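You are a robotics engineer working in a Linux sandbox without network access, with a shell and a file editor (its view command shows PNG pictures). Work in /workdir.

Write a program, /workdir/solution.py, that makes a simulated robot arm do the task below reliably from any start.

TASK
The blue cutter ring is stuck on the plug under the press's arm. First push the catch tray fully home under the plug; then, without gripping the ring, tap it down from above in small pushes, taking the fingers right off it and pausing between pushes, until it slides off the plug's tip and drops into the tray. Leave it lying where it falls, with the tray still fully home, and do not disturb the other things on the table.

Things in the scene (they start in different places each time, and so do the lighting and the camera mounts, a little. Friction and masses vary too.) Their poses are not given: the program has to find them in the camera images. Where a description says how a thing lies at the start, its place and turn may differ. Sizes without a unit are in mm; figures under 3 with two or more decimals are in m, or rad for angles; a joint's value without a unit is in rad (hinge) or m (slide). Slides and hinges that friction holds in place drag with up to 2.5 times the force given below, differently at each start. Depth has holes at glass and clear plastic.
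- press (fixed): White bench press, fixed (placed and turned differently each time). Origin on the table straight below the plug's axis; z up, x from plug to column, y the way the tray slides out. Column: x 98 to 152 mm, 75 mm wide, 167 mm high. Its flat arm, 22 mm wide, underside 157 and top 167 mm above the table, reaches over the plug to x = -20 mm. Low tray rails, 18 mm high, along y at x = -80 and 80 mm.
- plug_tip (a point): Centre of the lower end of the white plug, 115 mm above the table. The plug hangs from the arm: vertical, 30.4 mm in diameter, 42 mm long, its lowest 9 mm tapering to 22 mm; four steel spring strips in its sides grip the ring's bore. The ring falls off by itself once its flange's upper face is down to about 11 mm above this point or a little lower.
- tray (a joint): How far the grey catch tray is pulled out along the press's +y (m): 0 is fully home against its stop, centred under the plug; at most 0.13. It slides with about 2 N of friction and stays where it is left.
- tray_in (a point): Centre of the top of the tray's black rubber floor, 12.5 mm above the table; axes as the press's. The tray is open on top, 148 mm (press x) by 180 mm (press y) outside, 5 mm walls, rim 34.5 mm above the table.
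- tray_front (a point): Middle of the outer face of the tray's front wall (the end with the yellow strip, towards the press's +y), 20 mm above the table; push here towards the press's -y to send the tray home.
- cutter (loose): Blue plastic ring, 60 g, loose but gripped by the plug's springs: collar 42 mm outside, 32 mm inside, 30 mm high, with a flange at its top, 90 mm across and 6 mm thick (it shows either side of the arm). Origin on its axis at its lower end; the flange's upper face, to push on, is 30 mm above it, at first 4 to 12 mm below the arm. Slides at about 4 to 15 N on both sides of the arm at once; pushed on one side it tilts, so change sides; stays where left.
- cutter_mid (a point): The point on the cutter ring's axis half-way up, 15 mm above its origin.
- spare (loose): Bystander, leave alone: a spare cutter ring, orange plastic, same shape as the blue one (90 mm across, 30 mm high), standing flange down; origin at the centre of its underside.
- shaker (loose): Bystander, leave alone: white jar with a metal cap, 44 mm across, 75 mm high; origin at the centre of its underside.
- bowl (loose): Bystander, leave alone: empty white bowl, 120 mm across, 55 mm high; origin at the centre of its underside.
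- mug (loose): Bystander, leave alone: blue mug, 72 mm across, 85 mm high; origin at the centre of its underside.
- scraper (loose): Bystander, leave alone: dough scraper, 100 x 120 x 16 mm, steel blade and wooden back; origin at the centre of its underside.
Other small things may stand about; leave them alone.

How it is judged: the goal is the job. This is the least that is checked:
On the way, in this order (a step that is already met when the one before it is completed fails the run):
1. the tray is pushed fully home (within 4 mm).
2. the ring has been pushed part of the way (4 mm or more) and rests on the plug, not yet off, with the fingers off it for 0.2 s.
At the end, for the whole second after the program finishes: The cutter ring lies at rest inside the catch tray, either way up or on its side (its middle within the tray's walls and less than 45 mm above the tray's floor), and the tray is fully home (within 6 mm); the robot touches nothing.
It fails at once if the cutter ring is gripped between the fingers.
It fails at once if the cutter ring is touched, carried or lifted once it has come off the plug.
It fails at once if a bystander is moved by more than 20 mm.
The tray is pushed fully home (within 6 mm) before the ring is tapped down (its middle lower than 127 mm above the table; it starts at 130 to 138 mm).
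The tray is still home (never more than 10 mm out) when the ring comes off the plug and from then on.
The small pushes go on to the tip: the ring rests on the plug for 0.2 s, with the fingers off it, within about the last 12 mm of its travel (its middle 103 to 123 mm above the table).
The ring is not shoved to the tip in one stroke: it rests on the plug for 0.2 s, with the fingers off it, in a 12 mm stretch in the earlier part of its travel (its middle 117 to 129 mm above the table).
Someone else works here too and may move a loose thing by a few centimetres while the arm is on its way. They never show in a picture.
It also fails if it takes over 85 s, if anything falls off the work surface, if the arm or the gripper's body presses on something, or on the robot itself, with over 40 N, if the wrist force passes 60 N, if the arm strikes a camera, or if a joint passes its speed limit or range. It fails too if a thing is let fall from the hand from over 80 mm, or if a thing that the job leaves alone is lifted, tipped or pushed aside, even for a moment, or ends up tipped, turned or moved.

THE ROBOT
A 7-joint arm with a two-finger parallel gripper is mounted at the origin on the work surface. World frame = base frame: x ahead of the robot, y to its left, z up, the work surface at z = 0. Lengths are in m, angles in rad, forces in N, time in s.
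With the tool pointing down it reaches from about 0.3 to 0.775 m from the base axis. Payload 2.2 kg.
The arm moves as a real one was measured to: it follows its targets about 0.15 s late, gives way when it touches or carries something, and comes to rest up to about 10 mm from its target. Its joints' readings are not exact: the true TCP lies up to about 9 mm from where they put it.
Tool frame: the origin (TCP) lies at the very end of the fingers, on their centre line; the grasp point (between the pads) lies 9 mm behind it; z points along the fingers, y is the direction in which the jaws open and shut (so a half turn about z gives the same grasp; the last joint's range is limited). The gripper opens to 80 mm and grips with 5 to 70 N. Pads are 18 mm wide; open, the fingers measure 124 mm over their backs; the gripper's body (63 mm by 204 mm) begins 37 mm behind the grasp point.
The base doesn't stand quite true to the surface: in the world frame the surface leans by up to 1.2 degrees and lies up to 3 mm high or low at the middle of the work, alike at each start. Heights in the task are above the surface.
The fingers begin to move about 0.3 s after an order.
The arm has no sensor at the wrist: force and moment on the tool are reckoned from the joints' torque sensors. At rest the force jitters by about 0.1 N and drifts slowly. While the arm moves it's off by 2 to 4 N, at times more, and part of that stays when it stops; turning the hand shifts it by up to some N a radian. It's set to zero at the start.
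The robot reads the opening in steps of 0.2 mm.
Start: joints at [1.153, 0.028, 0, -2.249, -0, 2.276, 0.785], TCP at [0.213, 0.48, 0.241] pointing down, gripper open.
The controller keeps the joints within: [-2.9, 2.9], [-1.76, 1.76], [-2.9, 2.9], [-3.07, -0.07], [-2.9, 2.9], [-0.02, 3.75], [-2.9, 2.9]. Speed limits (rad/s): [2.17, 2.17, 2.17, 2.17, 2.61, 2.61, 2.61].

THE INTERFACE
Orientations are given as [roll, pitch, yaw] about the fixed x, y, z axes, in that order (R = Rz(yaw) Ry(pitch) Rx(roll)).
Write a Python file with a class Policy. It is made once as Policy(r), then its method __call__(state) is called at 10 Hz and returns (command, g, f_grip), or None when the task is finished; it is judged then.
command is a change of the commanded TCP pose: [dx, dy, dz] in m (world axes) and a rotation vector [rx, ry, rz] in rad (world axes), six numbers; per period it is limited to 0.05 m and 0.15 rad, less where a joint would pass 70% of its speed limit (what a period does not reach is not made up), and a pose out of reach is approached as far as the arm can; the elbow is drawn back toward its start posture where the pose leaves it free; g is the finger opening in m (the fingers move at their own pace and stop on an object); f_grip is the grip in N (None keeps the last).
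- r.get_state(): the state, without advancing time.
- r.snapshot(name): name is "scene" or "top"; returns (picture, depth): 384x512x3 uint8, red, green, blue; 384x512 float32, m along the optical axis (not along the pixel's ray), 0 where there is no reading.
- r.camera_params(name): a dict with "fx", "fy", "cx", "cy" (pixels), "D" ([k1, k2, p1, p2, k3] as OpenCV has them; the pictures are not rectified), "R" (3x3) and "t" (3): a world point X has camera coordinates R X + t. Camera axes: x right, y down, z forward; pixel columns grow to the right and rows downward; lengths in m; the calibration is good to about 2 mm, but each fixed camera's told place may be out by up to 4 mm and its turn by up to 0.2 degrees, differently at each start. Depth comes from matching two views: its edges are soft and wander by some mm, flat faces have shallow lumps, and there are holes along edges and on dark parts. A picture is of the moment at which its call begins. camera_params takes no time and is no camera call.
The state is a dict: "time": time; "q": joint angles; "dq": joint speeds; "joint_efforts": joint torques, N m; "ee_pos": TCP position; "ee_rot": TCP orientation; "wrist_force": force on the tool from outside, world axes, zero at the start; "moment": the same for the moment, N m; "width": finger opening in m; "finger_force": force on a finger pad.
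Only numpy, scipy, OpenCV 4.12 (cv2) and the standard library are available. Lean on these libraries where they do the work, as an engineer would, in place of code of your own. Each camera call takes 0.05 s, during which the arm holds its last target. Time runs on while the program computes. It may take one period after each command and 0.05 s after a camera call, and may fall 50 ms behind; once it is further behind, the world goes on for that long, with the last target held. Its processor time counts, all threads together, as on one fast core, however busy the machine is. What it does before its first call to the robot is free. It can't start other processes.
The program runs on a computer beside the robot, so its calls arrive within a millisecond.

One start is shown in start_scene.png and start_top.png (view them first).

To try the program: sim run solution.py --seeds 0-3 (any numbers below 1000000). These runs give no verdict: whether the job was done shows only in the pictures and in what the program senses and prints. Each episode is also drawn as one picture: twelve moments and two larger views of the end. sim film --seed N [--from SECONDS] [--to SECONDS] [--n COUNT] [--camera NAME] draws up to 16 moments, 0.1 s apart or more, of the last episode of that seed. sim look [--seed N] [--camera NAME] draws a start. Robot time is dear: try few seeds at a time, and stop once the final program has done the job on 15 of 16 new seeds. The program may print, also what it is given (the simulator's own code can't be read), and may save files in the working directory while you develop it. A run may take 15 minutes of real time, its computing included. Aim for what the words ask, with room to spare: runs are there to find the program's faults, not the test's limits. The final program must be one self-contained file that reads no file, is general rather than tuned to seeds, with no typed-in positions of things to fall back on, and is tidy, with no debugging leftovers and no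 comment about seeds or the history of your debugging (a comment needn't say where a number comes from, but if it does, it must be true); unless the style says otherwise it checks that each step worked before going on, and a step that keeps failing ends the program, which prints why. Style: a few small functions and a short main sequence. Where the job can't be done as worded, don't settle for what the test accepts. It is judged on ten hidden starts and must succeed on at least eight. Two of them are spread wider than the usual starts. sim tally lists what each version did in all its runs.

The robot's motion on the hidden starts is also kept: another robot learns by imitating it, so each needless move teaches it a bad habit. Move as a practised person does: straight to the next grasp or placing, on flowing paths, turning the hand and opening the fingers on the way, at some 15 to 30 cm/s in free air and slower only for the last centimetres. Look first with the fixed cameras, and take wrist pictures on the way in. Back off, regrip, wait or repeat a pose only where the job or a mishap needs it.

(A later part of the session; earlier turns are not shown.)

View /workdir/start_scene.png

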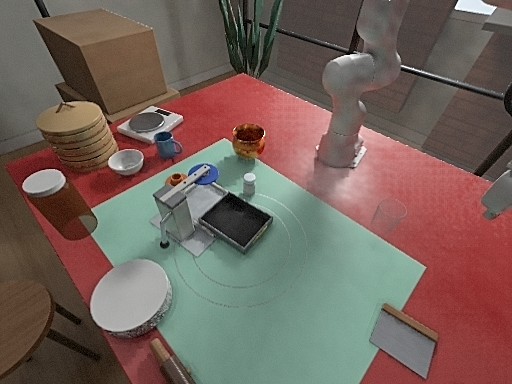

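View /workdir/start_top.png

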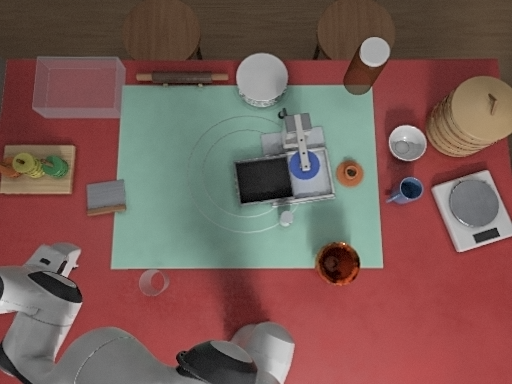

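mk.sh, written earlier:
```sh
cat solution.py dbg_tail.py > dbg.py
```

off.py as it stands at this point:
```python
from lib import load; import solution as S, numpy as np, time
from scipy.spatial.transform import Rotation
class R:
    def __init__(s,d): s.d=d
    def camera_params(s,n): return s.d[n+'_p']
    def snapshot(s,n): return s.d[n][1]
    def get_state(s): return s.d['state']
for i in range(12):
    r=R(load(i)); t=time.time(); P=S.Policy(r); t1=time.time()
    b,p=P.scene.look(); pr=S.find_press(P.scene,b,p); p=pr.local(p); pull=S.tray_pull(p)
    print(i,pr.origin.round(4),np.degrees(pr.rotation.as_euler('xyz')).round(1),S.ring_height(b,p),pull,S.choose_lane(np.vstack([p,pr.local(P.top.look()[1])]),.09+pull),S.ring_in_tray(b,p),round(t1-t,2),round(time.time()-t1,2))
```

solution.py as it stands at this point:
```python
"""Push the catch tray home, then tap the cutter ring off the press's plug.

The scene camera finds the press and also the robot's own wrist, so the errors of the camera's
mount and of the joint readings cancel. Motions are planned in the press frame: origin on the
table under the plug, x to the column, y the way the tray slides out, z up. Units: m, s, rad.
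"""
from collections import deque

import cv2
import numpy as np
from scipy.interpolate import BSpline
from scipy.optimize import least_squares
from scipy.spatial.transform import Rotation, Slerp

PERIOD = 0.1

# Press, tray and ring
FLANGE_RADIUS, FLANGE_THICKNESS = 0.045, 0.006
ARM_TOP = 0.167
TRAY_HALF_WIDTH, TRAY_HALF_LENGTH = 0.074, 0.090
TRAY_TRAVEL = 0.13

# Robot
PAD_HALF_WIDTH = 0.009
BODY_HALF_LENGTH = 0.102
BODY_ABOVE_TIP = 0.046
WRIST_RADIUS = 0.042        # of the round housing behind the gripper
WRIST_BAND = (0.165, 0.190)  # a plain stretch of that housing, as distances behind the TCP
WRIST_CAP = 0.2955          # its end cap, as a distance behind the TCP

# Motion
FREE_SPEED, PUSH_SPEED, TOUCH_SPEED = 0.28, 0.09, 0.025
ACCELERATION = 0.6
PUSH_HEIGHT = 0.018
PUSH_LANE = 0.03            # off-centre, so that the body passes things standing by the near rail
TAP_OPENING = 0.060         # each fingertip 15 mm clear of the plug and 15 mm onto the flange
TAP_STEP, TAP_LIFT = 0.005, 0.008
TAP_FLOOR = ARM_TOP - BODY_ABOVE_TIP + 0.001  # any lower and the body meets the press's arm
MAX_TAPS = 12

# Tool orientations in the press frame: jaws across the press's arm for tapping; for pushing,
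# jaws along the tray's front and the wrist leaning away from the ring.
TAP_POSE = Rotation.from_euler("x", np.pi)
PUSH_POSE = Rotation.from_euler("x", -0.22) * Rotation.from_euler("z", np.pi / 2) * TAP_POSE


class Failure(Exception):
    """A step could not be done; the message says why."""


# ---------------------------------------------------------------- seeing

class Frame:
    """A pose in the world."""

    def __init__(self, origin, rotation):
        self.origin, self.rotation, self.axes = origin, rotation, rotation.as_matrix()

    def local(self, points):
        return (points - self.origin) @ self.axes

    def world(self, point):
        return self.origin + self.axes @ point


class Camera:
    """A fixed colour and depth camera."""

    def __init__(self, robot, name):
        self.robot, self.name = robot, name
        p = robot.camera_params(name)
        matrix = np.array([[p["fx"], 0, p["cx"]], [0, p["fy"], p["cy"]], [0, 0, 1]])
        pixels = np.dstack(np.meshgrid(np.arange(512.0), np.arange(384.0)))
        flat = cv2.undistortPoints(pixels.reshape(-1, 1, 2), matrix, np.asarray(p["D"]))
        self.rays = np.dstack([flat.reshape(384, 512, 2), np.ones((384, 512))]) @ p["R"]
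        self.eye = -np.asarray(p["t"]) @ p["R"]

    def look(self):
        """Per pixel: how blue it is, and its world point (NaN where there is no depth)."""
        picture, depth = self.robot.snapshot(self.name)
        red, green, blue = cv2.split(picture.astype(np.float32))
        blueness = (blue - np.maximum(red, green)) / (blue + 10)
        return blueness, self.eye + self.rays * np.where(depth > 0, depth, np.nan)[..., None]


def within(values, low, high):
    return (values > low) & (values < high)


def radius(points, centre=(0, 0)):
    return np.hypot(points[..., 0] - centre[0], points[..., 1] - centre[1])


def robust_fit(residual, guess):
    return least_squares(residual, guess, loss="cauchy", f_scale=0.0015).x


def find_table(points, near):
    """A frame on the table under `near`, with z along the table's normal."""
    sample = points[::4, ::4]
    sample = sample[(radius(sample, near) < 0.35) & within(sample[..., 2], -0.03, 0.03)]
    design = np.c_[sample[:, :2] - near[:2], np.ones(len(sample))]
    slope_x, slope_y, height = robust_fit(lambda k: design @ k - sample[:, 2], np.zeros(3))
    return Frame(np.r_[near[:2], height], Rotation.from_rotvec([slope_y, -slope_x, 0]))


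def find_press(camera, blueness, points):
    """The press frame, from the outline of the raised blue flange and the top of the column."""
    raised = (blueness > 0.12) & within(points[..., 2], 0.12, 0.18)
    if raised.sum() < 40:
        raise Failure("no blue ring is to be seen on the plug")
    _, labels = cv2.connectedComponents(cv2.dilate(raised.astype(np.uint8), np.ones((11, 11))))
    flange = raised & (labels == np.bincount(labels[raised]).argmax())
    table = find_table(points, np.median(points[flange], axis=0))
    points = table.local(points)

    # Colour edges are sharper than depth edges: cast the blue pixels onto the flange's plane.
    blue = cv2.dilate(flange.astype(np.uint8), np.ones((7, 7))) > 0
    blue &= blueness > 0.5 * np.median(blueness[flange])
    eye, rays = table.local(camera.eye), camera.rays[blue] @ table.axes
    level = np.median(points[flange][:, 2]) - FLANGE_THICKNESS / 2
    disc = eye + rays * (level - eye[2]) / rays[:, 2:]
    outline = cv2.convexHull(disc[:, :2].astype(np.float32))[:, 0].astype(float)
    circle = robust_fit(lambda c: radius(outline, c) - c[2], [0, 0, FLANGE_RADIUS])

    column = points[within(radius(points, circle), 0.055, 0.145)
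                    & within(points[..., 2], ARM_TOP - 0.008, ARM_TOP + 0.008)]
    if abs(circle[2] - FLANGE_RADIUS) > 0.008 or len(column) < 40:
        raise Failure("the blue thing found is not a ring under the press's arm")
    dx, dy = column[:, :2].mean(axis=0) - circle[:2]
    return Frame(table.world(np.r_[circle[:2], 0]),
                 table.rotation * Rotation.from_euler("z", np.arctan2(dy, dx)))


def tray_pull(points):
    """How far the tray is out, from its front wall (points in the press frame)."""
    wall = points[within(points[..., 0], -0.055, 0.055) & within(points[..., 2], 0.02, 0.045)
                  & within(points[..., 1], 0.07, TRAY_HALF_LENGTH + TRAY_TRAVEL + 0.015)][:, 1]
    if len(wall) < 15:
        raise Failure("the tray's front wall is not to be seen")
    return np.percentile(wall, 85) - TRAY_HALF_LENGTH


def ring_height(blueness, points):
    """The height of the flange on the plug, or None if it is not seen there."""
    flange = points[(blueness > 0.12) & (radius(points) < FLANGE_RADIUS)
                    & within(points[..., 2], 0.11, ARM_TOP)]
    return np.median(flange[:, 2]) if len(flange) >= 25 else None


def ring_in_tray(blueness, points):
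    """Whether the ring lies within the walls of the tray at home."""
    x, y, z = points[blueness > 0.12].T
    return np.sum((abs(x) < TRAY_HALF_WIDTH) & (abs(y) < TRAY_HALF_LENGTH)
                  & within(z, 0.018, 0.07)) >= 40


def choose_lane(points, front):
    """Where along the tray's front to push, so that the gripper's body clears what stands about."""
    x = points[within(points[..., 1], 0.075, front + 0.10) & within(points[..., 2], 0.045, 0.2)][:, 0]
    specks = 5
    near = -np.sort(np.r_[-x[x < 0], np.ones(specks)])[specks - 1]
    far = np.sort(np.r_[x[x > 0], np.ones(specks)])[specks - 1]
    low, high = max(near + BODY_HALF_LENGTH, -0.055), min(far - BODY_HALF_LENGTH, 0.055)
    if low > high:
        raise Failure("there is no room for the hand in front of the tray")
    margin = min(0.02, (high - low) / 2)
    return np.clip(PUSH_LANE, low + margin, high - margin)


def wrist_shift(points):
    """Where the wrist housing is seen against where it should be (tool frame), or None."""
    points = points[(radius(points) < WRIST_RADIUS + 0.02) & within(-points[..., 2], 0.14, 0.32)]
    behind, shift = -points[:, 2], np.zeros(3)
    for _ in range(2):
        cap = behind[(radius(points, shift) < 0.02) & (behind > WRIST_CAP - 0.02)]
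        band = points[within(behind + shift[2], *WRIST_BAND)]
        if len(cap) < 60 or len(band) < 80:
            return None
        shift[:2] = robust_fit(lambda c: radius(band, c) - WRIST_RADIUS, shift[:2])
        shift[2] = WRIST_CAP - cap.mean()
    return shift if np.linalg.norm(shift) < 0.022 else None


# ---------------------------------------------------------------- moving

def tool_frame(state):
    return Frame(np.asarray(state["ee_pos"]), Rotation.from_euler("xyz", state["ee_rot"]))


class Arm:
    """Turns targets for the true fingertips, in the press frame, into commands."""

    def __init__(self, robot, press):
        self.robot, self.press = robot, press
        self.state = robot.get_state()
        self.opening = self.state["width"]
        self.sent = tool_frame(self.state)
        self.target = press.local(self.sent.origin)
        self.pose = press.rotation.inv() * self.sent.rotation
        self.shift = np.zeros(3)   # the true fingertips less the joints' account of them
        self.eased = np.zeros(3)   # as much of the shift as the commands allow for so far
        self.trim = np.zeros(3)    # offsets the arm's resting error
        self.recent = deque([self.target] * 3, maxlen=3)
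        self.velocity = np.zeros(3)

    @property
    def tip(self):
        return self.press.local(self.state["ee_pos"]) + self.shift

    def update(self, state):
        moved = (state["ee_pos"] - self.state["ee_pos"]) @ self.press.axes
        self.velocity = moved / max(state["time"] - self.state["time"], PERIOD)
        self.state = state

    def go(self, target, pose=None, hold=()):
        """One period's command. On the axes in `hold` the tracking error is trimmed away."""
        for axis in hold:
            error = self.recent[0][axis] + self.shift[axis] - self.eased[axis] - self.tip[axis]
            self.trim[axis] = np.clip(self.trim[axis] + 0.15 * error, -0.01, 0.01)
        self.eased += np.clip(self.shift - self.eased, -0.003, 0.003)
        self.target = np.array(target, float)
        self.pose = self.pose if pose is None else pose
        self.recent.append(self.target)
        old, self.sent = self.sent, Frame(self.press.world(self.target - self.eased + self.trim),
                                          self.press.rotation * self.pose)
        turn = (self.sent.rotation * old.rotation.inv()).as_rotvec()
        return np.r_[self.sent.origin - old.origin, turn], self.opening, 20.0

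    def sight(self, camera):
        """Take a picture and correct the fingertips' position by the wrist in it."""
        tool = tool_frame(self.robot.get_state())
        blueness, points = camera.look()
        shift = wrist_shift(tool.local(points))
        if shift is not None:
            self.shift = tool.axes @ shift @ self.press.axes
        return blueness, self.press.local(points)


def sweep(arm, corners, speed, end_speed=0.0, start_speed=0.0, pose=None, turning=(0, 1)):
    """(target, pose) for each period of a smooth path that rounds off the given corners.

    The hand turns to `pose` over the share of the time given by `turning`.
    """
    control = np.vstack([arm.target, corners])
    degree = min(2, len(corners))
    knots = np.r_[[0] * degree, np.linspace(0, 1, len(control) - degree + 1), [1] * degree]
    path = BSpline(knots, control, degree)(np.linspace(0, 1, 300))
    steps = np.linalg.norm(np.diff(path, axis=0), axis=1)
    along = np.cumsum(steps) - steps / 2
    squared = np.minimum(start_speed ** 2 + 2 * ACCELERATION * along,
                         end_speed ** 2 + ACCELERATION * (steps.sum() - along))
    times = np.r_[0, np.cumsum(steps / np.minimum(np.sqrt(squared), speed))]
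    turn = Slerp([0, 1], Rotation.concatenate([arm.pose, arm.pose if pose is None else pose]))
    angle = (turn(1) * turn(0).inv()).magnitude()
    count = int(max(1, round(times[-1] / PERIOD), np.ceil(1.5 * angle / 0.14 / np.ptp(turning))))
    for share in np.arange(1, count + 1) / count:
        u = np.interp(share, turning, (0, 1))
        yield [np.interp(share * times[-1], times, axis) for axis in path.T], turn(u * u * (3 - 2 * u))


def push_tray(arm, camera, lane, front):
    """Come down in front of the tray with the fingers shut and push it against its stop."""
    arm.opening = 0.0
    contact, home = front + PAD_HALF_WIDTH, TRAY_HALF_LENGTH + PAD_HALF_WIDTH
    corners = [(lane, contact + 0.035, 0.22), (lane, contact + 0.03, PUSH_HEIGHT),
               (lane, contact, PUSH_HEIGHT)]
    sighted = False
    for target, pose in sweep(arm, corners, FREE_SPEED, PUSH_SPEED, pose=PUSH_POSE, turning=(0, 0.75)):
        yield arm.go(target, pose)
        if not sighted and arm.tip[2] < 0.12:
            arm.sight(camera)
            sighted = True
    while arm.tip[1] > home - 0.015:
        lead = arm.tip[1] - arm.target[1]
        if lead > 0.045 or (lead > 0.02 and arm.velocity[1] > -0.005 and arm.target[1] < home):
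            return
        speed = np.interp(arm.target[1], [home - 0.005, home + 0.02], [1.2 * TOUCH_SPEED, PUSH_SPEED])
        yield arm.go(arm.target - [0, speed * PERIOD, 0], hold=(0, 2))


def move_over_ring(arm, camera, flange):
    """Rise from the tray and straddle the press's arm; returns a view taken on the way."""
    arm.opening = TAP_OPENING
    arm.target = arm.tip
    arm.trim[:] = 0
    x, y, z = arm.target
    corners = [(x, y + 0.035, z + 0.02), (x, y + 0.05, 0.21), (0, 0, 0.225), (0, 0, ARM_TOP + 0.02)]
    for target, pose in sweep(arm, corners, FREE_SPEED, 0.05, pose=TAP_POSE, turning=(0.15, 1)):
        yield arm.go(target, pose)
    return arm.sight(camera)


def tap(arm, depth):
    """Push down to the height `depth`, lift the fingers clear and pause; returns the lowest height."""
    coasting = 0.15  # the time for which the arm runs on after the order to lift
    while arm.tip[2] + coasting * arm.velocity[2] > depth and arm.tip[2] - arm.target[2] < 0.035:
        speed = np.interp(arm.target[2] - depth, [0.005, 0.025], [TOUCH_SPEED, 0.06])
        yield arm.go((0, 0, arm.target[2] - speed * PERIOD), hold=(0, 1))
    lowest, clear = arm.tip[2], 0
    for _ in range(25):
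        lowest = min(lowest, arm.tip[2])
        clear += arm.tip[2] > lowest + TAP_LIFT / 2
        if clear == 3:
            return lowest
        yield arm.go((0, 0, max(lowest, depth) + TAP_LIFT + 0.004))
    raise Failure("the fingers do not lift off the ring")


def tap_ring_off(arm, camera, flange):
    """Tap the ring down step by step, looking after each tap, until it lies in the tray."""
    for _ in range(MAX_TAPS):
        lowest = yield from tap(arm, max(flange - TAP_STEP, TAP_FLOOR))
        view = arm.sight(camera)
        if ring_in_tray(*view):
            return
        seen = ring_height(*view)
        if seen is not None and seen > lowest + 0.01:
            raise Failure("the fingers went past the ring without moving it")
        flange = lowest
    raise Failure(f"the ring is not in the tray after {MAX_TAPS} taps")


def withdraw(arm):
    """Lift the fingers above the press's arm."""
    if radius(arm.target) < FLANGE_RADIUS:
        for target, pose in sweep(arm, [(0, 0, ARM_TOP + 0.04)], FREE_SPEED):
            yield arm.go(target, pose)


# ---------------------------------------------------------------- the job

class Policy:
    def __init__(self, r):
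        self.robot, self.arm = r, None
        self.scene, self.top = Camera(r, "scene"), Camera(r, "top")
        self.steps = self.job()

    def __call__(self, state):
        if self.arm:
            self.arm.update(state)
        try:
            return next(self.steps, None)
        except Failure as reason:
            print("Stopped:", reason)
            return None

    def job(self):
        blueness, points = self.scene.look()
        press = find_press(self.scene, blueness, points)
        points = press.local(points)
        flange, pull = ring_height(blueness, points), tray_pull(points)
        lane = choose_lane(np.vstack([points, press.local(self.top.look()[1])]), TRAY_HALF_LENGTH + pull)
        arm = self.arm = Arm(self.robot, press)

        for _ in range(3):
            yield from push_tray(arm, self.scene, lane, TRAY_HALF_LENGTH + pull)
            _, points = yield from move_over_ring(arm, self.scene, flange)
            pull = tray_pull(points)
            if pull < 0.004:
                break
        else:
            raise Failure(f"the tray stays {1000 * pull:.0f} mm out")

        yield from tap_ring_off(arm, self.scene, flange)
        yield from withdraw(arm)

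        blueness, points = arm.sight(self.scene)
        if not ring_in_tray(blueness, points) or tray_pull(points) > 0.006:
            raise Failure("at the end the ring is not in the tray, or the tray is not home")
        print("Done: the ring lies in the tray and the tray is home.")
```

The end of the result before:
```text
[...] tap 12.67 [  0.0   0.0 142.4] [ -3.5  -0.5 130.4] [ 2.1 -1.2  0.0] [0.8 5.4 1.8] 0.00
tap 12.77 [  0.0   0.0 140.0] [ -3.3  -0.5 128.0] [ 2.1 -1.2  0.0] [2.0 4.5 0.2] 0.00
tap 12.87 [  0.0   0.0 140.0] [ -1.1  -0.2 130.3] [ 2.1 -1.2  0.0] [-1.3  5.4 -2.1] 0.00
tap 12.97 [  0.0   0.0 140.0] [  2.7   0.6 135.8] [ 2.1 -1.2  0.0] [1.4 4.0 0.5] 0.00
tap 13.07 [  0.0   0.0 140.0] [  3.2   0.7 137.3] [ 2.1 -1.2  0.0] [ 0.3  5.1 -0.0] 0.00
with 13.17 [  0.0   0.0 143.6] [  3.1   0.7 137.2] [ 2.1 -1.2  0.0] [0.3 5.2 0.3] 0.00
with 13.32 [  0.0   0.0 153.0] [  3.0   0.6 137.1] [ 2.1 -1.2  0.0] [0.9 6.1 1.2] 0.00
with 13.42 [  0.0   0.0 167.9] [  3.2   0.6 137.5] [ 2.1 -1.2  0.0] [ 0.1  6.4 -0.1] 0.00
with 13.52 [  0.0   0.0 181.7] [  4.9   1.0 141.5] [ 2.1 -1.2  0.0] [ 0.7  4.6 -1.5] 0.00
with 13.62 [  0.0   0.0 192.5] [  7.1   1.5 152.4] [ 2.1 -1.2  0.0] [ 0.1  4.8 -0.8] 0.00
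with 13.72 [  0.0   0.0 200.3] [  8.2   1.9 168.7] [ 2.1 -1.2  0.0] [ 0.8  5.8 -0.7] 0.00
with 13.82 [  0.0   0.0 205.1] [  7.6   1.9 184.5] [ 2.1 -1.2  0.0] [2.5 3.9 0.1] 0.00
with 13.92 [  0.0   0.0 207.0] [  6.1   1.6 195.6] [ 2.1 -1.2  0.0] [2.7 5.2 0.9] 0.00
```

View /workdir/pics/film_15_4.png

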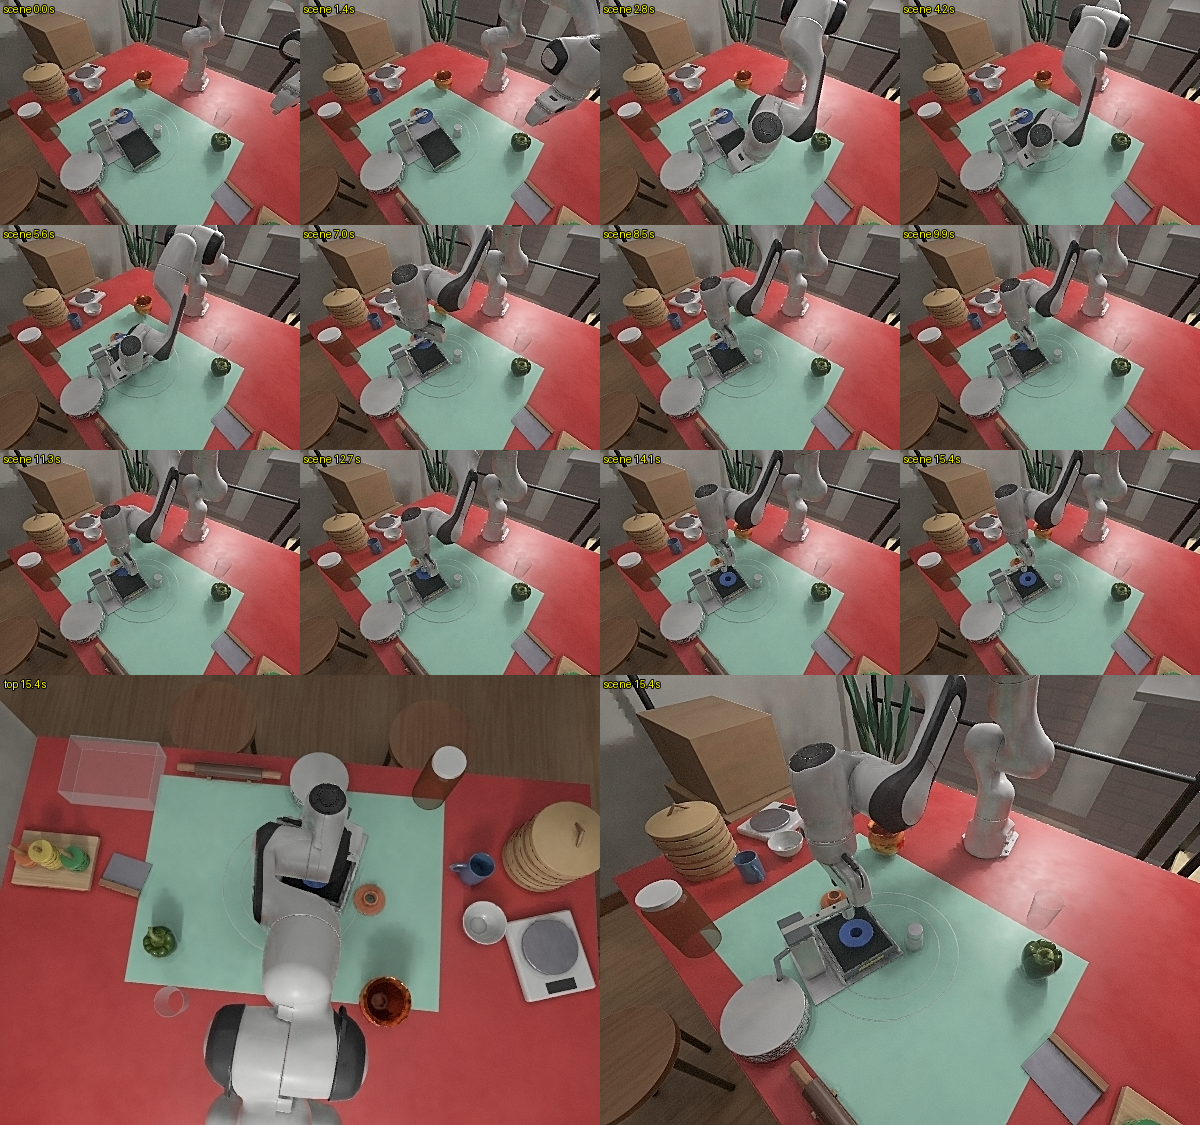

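```bash
cd /workdir; python3 - <<'E'
s=open('solution.py').read()
def rep(a,b,n=1):
    global s
    assert s.count(a)>=1,a
    s=s.replace(a,b)
rep("blueness = (blue - np.maximum(red, green)) / (blue + 10)\n        return blueness, self.eye + self.rays * np.where(depth > 0, depth, np.nan)[..., None]",
    "points = self.eye + self.rays * np.where(depth > 0, depth, np.nan)[..., None]\n        return blue - np.maximum(red, green), points")
rep("blueness > 0.12","blueness > BLUE")
rep("0.5 * np.median(blueness[flange])","0.4 * np.median(blueness[flange])")
rep("TRAY_TRAVEL = 0.13\n","TRAY_TRAVEL, TRAY_WALL = 0.13, 0.005\nBLUE = 14                   # grey levels by which the ring's blue exceeds its red and green\n")
rep("np.percentile(wall, 85) - TRAY_HALF_LENGTH","np.median(wall) + TRAY_WALL / 2 - TRAY_HALF_LENGTH")
rep('"""The press frame, from the outline of the raised blue flange and the top of the column."""','"""The press frame and the flange\'s height, from the raised blue flange and the column\'s top."""')
rep("""    level = np.median(points[flange][:, 2]) - FLANGE_THICKNESS / 2
    disc = eye + rays * (level - eye[2]) / rays[:, 2:]""","""    height = np.median(points[flange][:, 2])
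    disc = eye + rays * (height - FLANGE_THICKNESS / 2 - eye[2]) / rays[:, 2:]""")
rep("""    return Frame(table.world(np.r_[circle[:2], 0]),
                 table.rotation * Rotation.from_euler("z", np.arctan2(dy, dx)))""","""    turn = Rotation.from_euler("z", np.arctan2(dy, dx))
    return Frame(table.world(np.r_[circle[:2], 0]), table.rotation * turn), height""")
rep("press = find_press(self.scene","press, flange = find_press(self.scene")
rep("flange, pull = ring_height(blueness, points), tray_pull(points)","pull = tray_pull(points)")
rep("-0.22)","-0.12)")
rep("0.28, 0.09, 0.025","0.28, 0.10, 0.022")
rep("TAP_STEP, TAP_LIFT = 0.005, 0.008","TAP_STEP, TAP_LIFT = 0.0045, 0.008")
rep("-0.01, 0.01)","-0.03, 0.03)")
rep("1.2 * TOUCH_SPEED","0.03")
rep("def move_over_ring(arm, camera, flange):\n    \"\"\"Rise from the tray and straddle the press's arm; returns a view taken on the way.\"\"\"","def move_over_ring(arm, camera):\n    \"\"\"Rise from the tray to just above the plug, jaws across the press's arm; returns the view.\"\"\"")
rep("move_over_ring(arm, self.scene, flange)","move_over_ring(arm, self.scene)")
rep("""    return arm.sight(camera)

""","""    view = arm.sight(camera)
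    for _ in range(30):
        if radius(arm.tip) < 0.008:
            return view
        yield arm.go(arm.target, hold=(0, 1))
    raise Failure("the hand does not line up with the plug")

""")
rep("coasting = 0.15 ","coasting = 0.22 ")
rep("""    for _ in range(25):
        lowest""","""    for period in range(25):
        lowest""")
rep("""        if clear == 3:
            return lowest
        yield arm.go((0, 0, max(lowest, depth) + TAP_LIFT + 0.004))""","""        if clear == 4:
            return lowest
        slack = 0.004 + 0.002 * max(0, period - clear - 5)  # more, if the arm is slow to rise
        yield arm.go((0, 0, max(lowest, depth) + TAP_LIFT + slack))""")
rep("""    if radius(arm.target) < FLANGE_RADIUS:
        for target, pose in sweep(arm, [(0, 0, ARM_TOP + 0.04)], FREE_SPEED):
            yield arm.go(target, pose)""","""    for target, pose in sweep(arm, [(0, 0, ARM_TOP + 0.03)], FREE_SPEED):
        yield arm.go(target, pose)""")
rep("end_speed=0.0, start_speed=0.0,","end_speed=0.0,")
rep("start_speed ** 2 + 2 * ACC","2 * ACC")
open('solution.py','w').write(s)
E
sed -i 's/v\[0\]>.12/v[0]>BLUE/' dbg_tail.py; sed -i 's/pr=S.find_press(P.scene,b,p)/pr,_=S.find_press(P.scene,b,p)/' off.py; python3 off.py; sh mk.sh; sim run dbg.py --seeds 1,3,7,10,11,12 2>&1 || sim run dbg.py --seeds 7-12
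```

```text
0 [ 0.5262 -0.073   0.0042] [ -1.   -0.2 -15. ] 0.15021885672894633 0.09080034573749313 0.03 False 1.07 1.22
1 [ 0.4434  0.0388 -0.0033] [-1.1  0.1 16.3] 0.1511336717212894 0.09276133651427951 0.03 False 0.1 0.27
2 [ 0.5307 -0.0597 -0.0011] [ -0.9  -0.4 -12.5] 0.14597112397072323 0.07517864921763442 0.03 False 0.43 0.62
3 [ 0.44   -0.0656  0.001 ] [-1.3 -0.2  4.6] 0.14833252651099416 0.10469703228563673 0.03 False 0.18 0.53
4 [ 0.5927 -0.0451  0.0007] [ -1.   -0.3 -13.4] 0.15188871975654397 0.11107387985697478 0.03 False 0.19 0.21
5 [0.5806 0.0059 0.0006] [-1.2 -0.2 -5.4] 0.14837801808950937 0.06287250096465422 0.03 False 0.41 0.69
6 [ 0.5431 -0.0676  0.0012] [-1.2 -0.3 -2.2] 0.14998576305243225 0.10015837099624203 0.03 False 0.19 0.46
7 [0.4441 0.1023 0.0005] [-1.1 -0.3 -8.2] 0.14419346446129103 0.10755698285752857 0.03 False 0.67 1.11
8 [ 0.4946 -0.06    0.0006] [-1.4 -0.  12.2] 0.14829726088230766 0.06707024988645013 0.03 False 0.18 0.59
9 [ 0.5846 -0.085   0.0012] [-1.  -0.  11.7] 0.15217001124933754 0.060311514593192644 0.03 False 0.72 1.54
10 [ 0.5396 -0.1832  0.0036] [ -1.   -0.5 -10.2] 0.15025259195061744 0.08461772782013363 0.03 False 0.21 0.77
11 [ 0.4954 -0.1324  0.0036] [ -1.1  -0.3 -14.3] 0.14457901532180006 0.11429427624612035 0.03 False 0.42 0.83
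seed 1: ran (19.77 s, 0.57 s of it while the program computed)
  peaks (forces smoothed over 0.04 s; joint_speed as a share of its limit): {'wrist_N': 17.48, 'joint_speed': 0.41}
  printed:
    t2.3 shift [-2.5  1.1 -4.4]  tip [ 20.8 219.7 106.6] low 138.5 pull 92.8 ring 151.4 428 False
    t6.5 shift [-0.7  3.  -5.1]  tip [ -2.    0.9 197.6] low 45.4 pull -0.2 ring 151.1 443 False
    t8.4 shift [-0.5  1.9 -5.3]  tip [  6.3  -1.9 154.3] low 146.3 pull -0.3 ring 146.5 324 False
    t9.7 shift [-0.6  2.3 -5. ]  tip [  3.4  -0.  151.8] low 143.4 pull -0.3 ring 143.6 356 False
    t11.1 shift [-0.4  2.5 -4.9]  tip [  3.6  -0.4 148.3] low 140.2 pull -0.0 ring 140.4 343 False
    t12.4 shift [-0.3  2.3 -5.2]  tip [  3.3  -0.7 144.7] low 137.1 pull 0.3 ring 136.8 327 False
    t13.8 shift [-0.5  2.2 -5.1]  tip [  2.8  -0.6 141.9] low 133.8 pull 0.4 ring 133.4 311 False
    t15.0 shift [-0.4  2.3 -4.9]  tip [  2.8  -0.3 140.4] low 132.2 pull 0.3 ring 131.7 318 False
    t16.3 shift [-0.5  1.8 -5.1]  tip [  2.4  -0.9 138.5] low 130.6 pull -0.3 ring 130.4 317 False
    t17.6 shift [-0.8  2.3 -4.8]  tip [  2.7   0.  135. ] low 126.7 pull 0.4 ring None 0 True
    t18.4 shift [-0.5  2.9 -5.2]  tip [  5.7  -0.8 189.6] low 126.7 pull -0.9 ring None 0 True
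    Done: the ring lies in the tray and the tray is home.
    key 443_39 yaw 17.0
seed 3: ran (18.84 s, 0.59 s of it while the program computed)
  peaks (forces smoothed over 0.04 s; joint_speed as a share of its limit): {'wrist_N': 17.13, 'joint_speed': 0.4}
  printed:
    t2.6 shift [-2.3  1.8 -2.3]  tip [ 21.6 230.7 110.8] low 139.7 pull 96.9 ring 148.4 257 False
    t6.9 shift [-0.4  2.5 -2.1]  tip [-2.200e+00 -1.000e-01  1.988e+02] low 45.1 pull 0.4 ring 147.8 239 False
    t8.8 shift [-0.9  3.4 -2.6]  tip [  5.4   0.  152.1] low 144.5 pull 0.3 ring 143.8 133 False
    t10.1 shift [-0.9  3.5 -2.8]  tip [  3.6  -0.6 149.1] low 141.4 pull 0.2 ring 141.5 128 False
    t11.5 shift [-1.4  3.2 -2.6]  tip [  2.8  -1.  146.3] low 138.2 pull 0.2 ring 138.1 119 False
    t12.7 shift [-0.9  3.7 -2.6]  tip [ 3.200e+00 -1.000e-01  1.445e+02] low 136.7 pull 0.0 ring 136.8 132 False
    t14.1 shift [-1.   3.7 -2.8]  tip [  2.8  -0.6 141.3] low 133.5 pull 0.4 ring 133.2 134 False
    t15.4 shift [-1.2  4.2 -2.4]  tip [  2.7  -0.  138.3] low 130.0 pull 0.4 ring 129.6 123 False
    t16.7 shift [-1.5  3.8 -2.4]  tip [  2.4  -1.  136.2] low 128.2 pull 0.5 ring None 0 True
    t17.4 shift [-0.2  2.8 -2.1]  tip [  6.3  -2.6 190.1] low 128.2 pull 0.4 ring None 0 True
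    Done: the ring lies in the tray and the tray is home.
    key 439_-66 yaw 5.0
seed 7: ran (17.55 s, 0.75 s of it while the program computed)
  peaks (forces smoothed over 0.04 s; joint_speed as a share of its limit): {'wrist_N': 15.84, 'joint_speed': 0.41}
  printed:
    t2.5 shift [-3.3  1.1 -1.8]  tip [ 21.5 230.4 107.3] low 138.2 pull 106.9 ring 144.4 404 False
    t6.8 shift [-2.2  2.4 -1. ]  tip [1.300e+00 1.000e-01 1.941e+02] low 49.7 pull -0.6 ring 144.0 368 False
    t8.8 shift [-2.3  2.1 -0.8]  tip [  5.6   2.3 148.1] low 139.9 pull -1.2 ring 139.2 190 False
    t10.1 shift [-2.7  1.7 -0.5]  tip [  3.    1.4 145.3] low 137.0 pull -0.4 ring 136.5 194 False
    t11.4 shift [-2.7  1.8 -0.7]  tip [  2.7   1.5 143.3] low 135.5 pull -0.8 ring 134.1 189 False
    t12.7 shift [-2.7  1.8 -0.6]  tip [  2.8   1.3 140.3] low 132.4 pull -0.3 ring 131.1 190 False
    t14.0 shift [-2.2  1.6 -0.8]  tip [  2.9   0.9 138.5] low 130.8 pull -0.3 ring 130.1 194 False
    t15.3 shift [-2.3  2.2 -0.9]  tip [  2.5   1.8 135.3] low 127.4 pull -0.1 ring None 0 True
    t16.1 shift [-2.1  2.4 -1. ]  tip [  5.1   2.4 190. ] low 127.4 pull -0.6 ring None 0 True
    Done: the ring lies in the tray and the tray is home.
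    key 444_102 yaw -8.0
seed 10: ran (22.22 s, 0.97 s of it while the program computed)
  peaks (forces smoothed over 0.04 s; joint_speed as a share of its limit): {'wrist_N': 15.01, 'joint_speed': 0.39}
  printed:
    t3.6 shift [-2.6  3.4 -2.4]  tip [ 17.9 212.  110.2] low 140.6 pull 85.1 ring 151.1 246 False
    t7.9 shift [-1.5  5.6 -2.6]  tip [ -2.2   0.9 196.4] low 48.0 pull -1.1 ring 149.7 278 False
    t9.8 shift [-1.3  4.6 -2.7]  tip [  6.4  -0.  154.4] low 146.2 pull -0.9 ring 144.0 117 False
    t11.2 shift [-1.7  4.1 -2.2]  tip [  3.5  -0.4 150.9] low 141.5 pull -1.9 ring 139.6 132 False
    t12.5 shift [-0.9  4.2 -3.1]  tip [ 3.700e+00 -1.000e-01  1.478e+02] low 140.1 pull -1.5 ring 137.4 146 False
    t13.8 shift [-1.   4.6 -3. ]  tip [2.500e+00 1.000e-01 1.456e+02] low 136.8 pull -1.4 ring 135.4 159 False
    t15.1 shift [-1.5  4.1 -2.2]  tip [  2.   -0.8 144.8] low 135.3 pull -1.4 ring 134.5 160 False
    t16.3 shift [-1.7  4.  -2.3]  tip [  2.5  -0.3 142.6] low 134.0 pull -0.8 ring 132.2 165 False
    t17.6 shift [-1.2  4.  -2.4]  tip [  3.   -0.3 140.9] low 132.3 pull -1.1 ring 130.0 178 False
    t18.8 shift [-0.9  4.6 -2.7]  tip [  2.5   0.3 139.2] low 130.6 pull -1.2 ring 128.6 176 False
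    t20.1 shift [-1.2  4.2 -2.6]  tip [  1.7  -0.6 137.5] low 128.5 pull -1.2 ring None 0 True
    t20.8 shift [-1.   5.1 -2.3]  tip [  4.9   0.8 191.7] low 128.5 pull -1.3 ring None 0 True
    Done: the ring lies in the tray and the tray is home.
    key 540_-183 yaw -11.0
seed 11: ran (17.8 s)
  peaks (forces smoothed over 0.04 s; joint_speed as a share of its limit): {'wrist_N': 15.98, 'joint_speed': 0.4}
  printed:
    t2.5 shift [-3.7  0.6 -3.1]  tip [ 19.2 235.9 107.1] low 138.3 pull 114.8 ring 145.3 294 False
    t7.0 shift [-2.1  1.8 -2.6]  tip [ -0.5  -0.6 195.9] low 48.5 pull -1.7 ring 144.5 267 False
    t9.0 shift [-2.5  2.5 -3. ]  tip [  5.6   1.6 148.6] low 140.7 pull -1.7 ring 140.3 131 False
    t10.3 shift [-2.6  2.4 -3.2]  tip [  3.6   0.8 145.9] low 137.9 pull -1.7 ring 138.2 151 False
    t11.7 shift [-2.1  2.2 -3.6]  tip [  3.7   0.7 142.8] low 135.0 pull -1.5 ring 135.6 165 False
    t13.1 shift [-2.5  2.7 -3. ]  tip [  2.4   0.7 140.8] low 132.0 pull -1.9 ring 133.1 173 False
    t14.3 shift [-2.2  2.2 -3.2]  tip [  3.1  -0.3 138.8] low 130.7 pull -0.9 ring 131.2 178 False
    t15.7 shift [-2.6  2.8 -2.9]  tip [  2.4   0.7 136.2] low 127.6 pull -1.3 ring None 0 True
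    t16.4 shift [-1.7  2.3 -2.7]  tip [  6.3   0.3 190.9] low 127.6 pull -1.6 ring None 0 True
    Done: the ring lies in the tray and the tray is home.
    key 496_-132 yaw -15.0
seed 12: ran (21.74 s, 0.59 s of it while the program computed)
  peaks (forces smoothed over 0.04 s; joint_speed as a share of its limit): {'wrist_N': 17.02, 'joint_speed': 0.4}
  printed:
    t2.8 shift [-2.6  2.  -4.7]  tip [ 21.2 236.8 102.4] low 134.7 pull 56.0 ring 149.1 296 False
    t7.2 shift [-1.4  3.9 -4.6]  tip [ -0.9  -0.  195.9] low 47.2 pull -0.4 ring 149.5 268 False
    t9.2 shift [-2.4  3.8 -4.5]  tip [  5.6   0.8 152.8] low 143.5 pull -0.8 ring 142.0 111 False
    t10.5 shift [-2.   3.3 -4.5]  tip [ 4.20e+00 -1.00e-01  1.49e+02] low 141.2 pull -0.7 ring 140.8 108 False
    t11.9 shift [-2.5  3.7 -4.3]  tip [  2.6   0.9 146.6] low 138.5 pull -0.6 ring 138.0 123 False
    t13.1 shift [-2.1  2.9 -4.4]  tip [  3.1  -0.6 145. ] low 137.2 pull -0.5 ring 136.0 131 False
    t14.5 shift [-2.3  3.  -4.3]  tip [  2.8   0.4 142.5] low 134.5 pull -0.8 ring 133.7 134 False
    t15.7 shift [-2.7  3.  -4.4]  tip [  2.2   0.4 140.9] low 133.2 pull -0.9 ring 132.5 132 False
    t17.0 shift [-1.6  2.9 -4.6]  tip [  3.5   0.  139.3] low 131.7 pull -0.5 ring 131.2 129 False
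    t18.3 shift [-2.8  2.7 -4.4]  tip [1.500e+00 1.000e-01 1.369e+02] low 128.9 pull -1.0 ring 127.8 143 False
    t19.6 shift [-2.3  3.2 -4.6]  tip [  3.1   0.7 134.7] low 126.8 pull -0.9 ring None 2 True
    t20.3 shift [-0.9  2.6 -5.1]  tip [  6.6  -0.6 189.6] low 126.8 pull -0.9 ring None 0 True
    Done: the ring lies in the tray and the tray is home.
    key 456_-56 yaw -9.0
seed 1 drawn, picture: /workdir/pics/film_21_1.png
seed 3 drawn, picture: /workdir/pics/film_21_3.png
seed 7 drawn, picture: /workdir/pics/film_21_7.png
seed 10 drawn, picture: /workdir/pics/film_21_10.png
seed 11 drawn, picture: /workdir/pics/film_21_11.png
seed 12 drawn, picture: /workdir/pics/film_21_12.png
6 run
```

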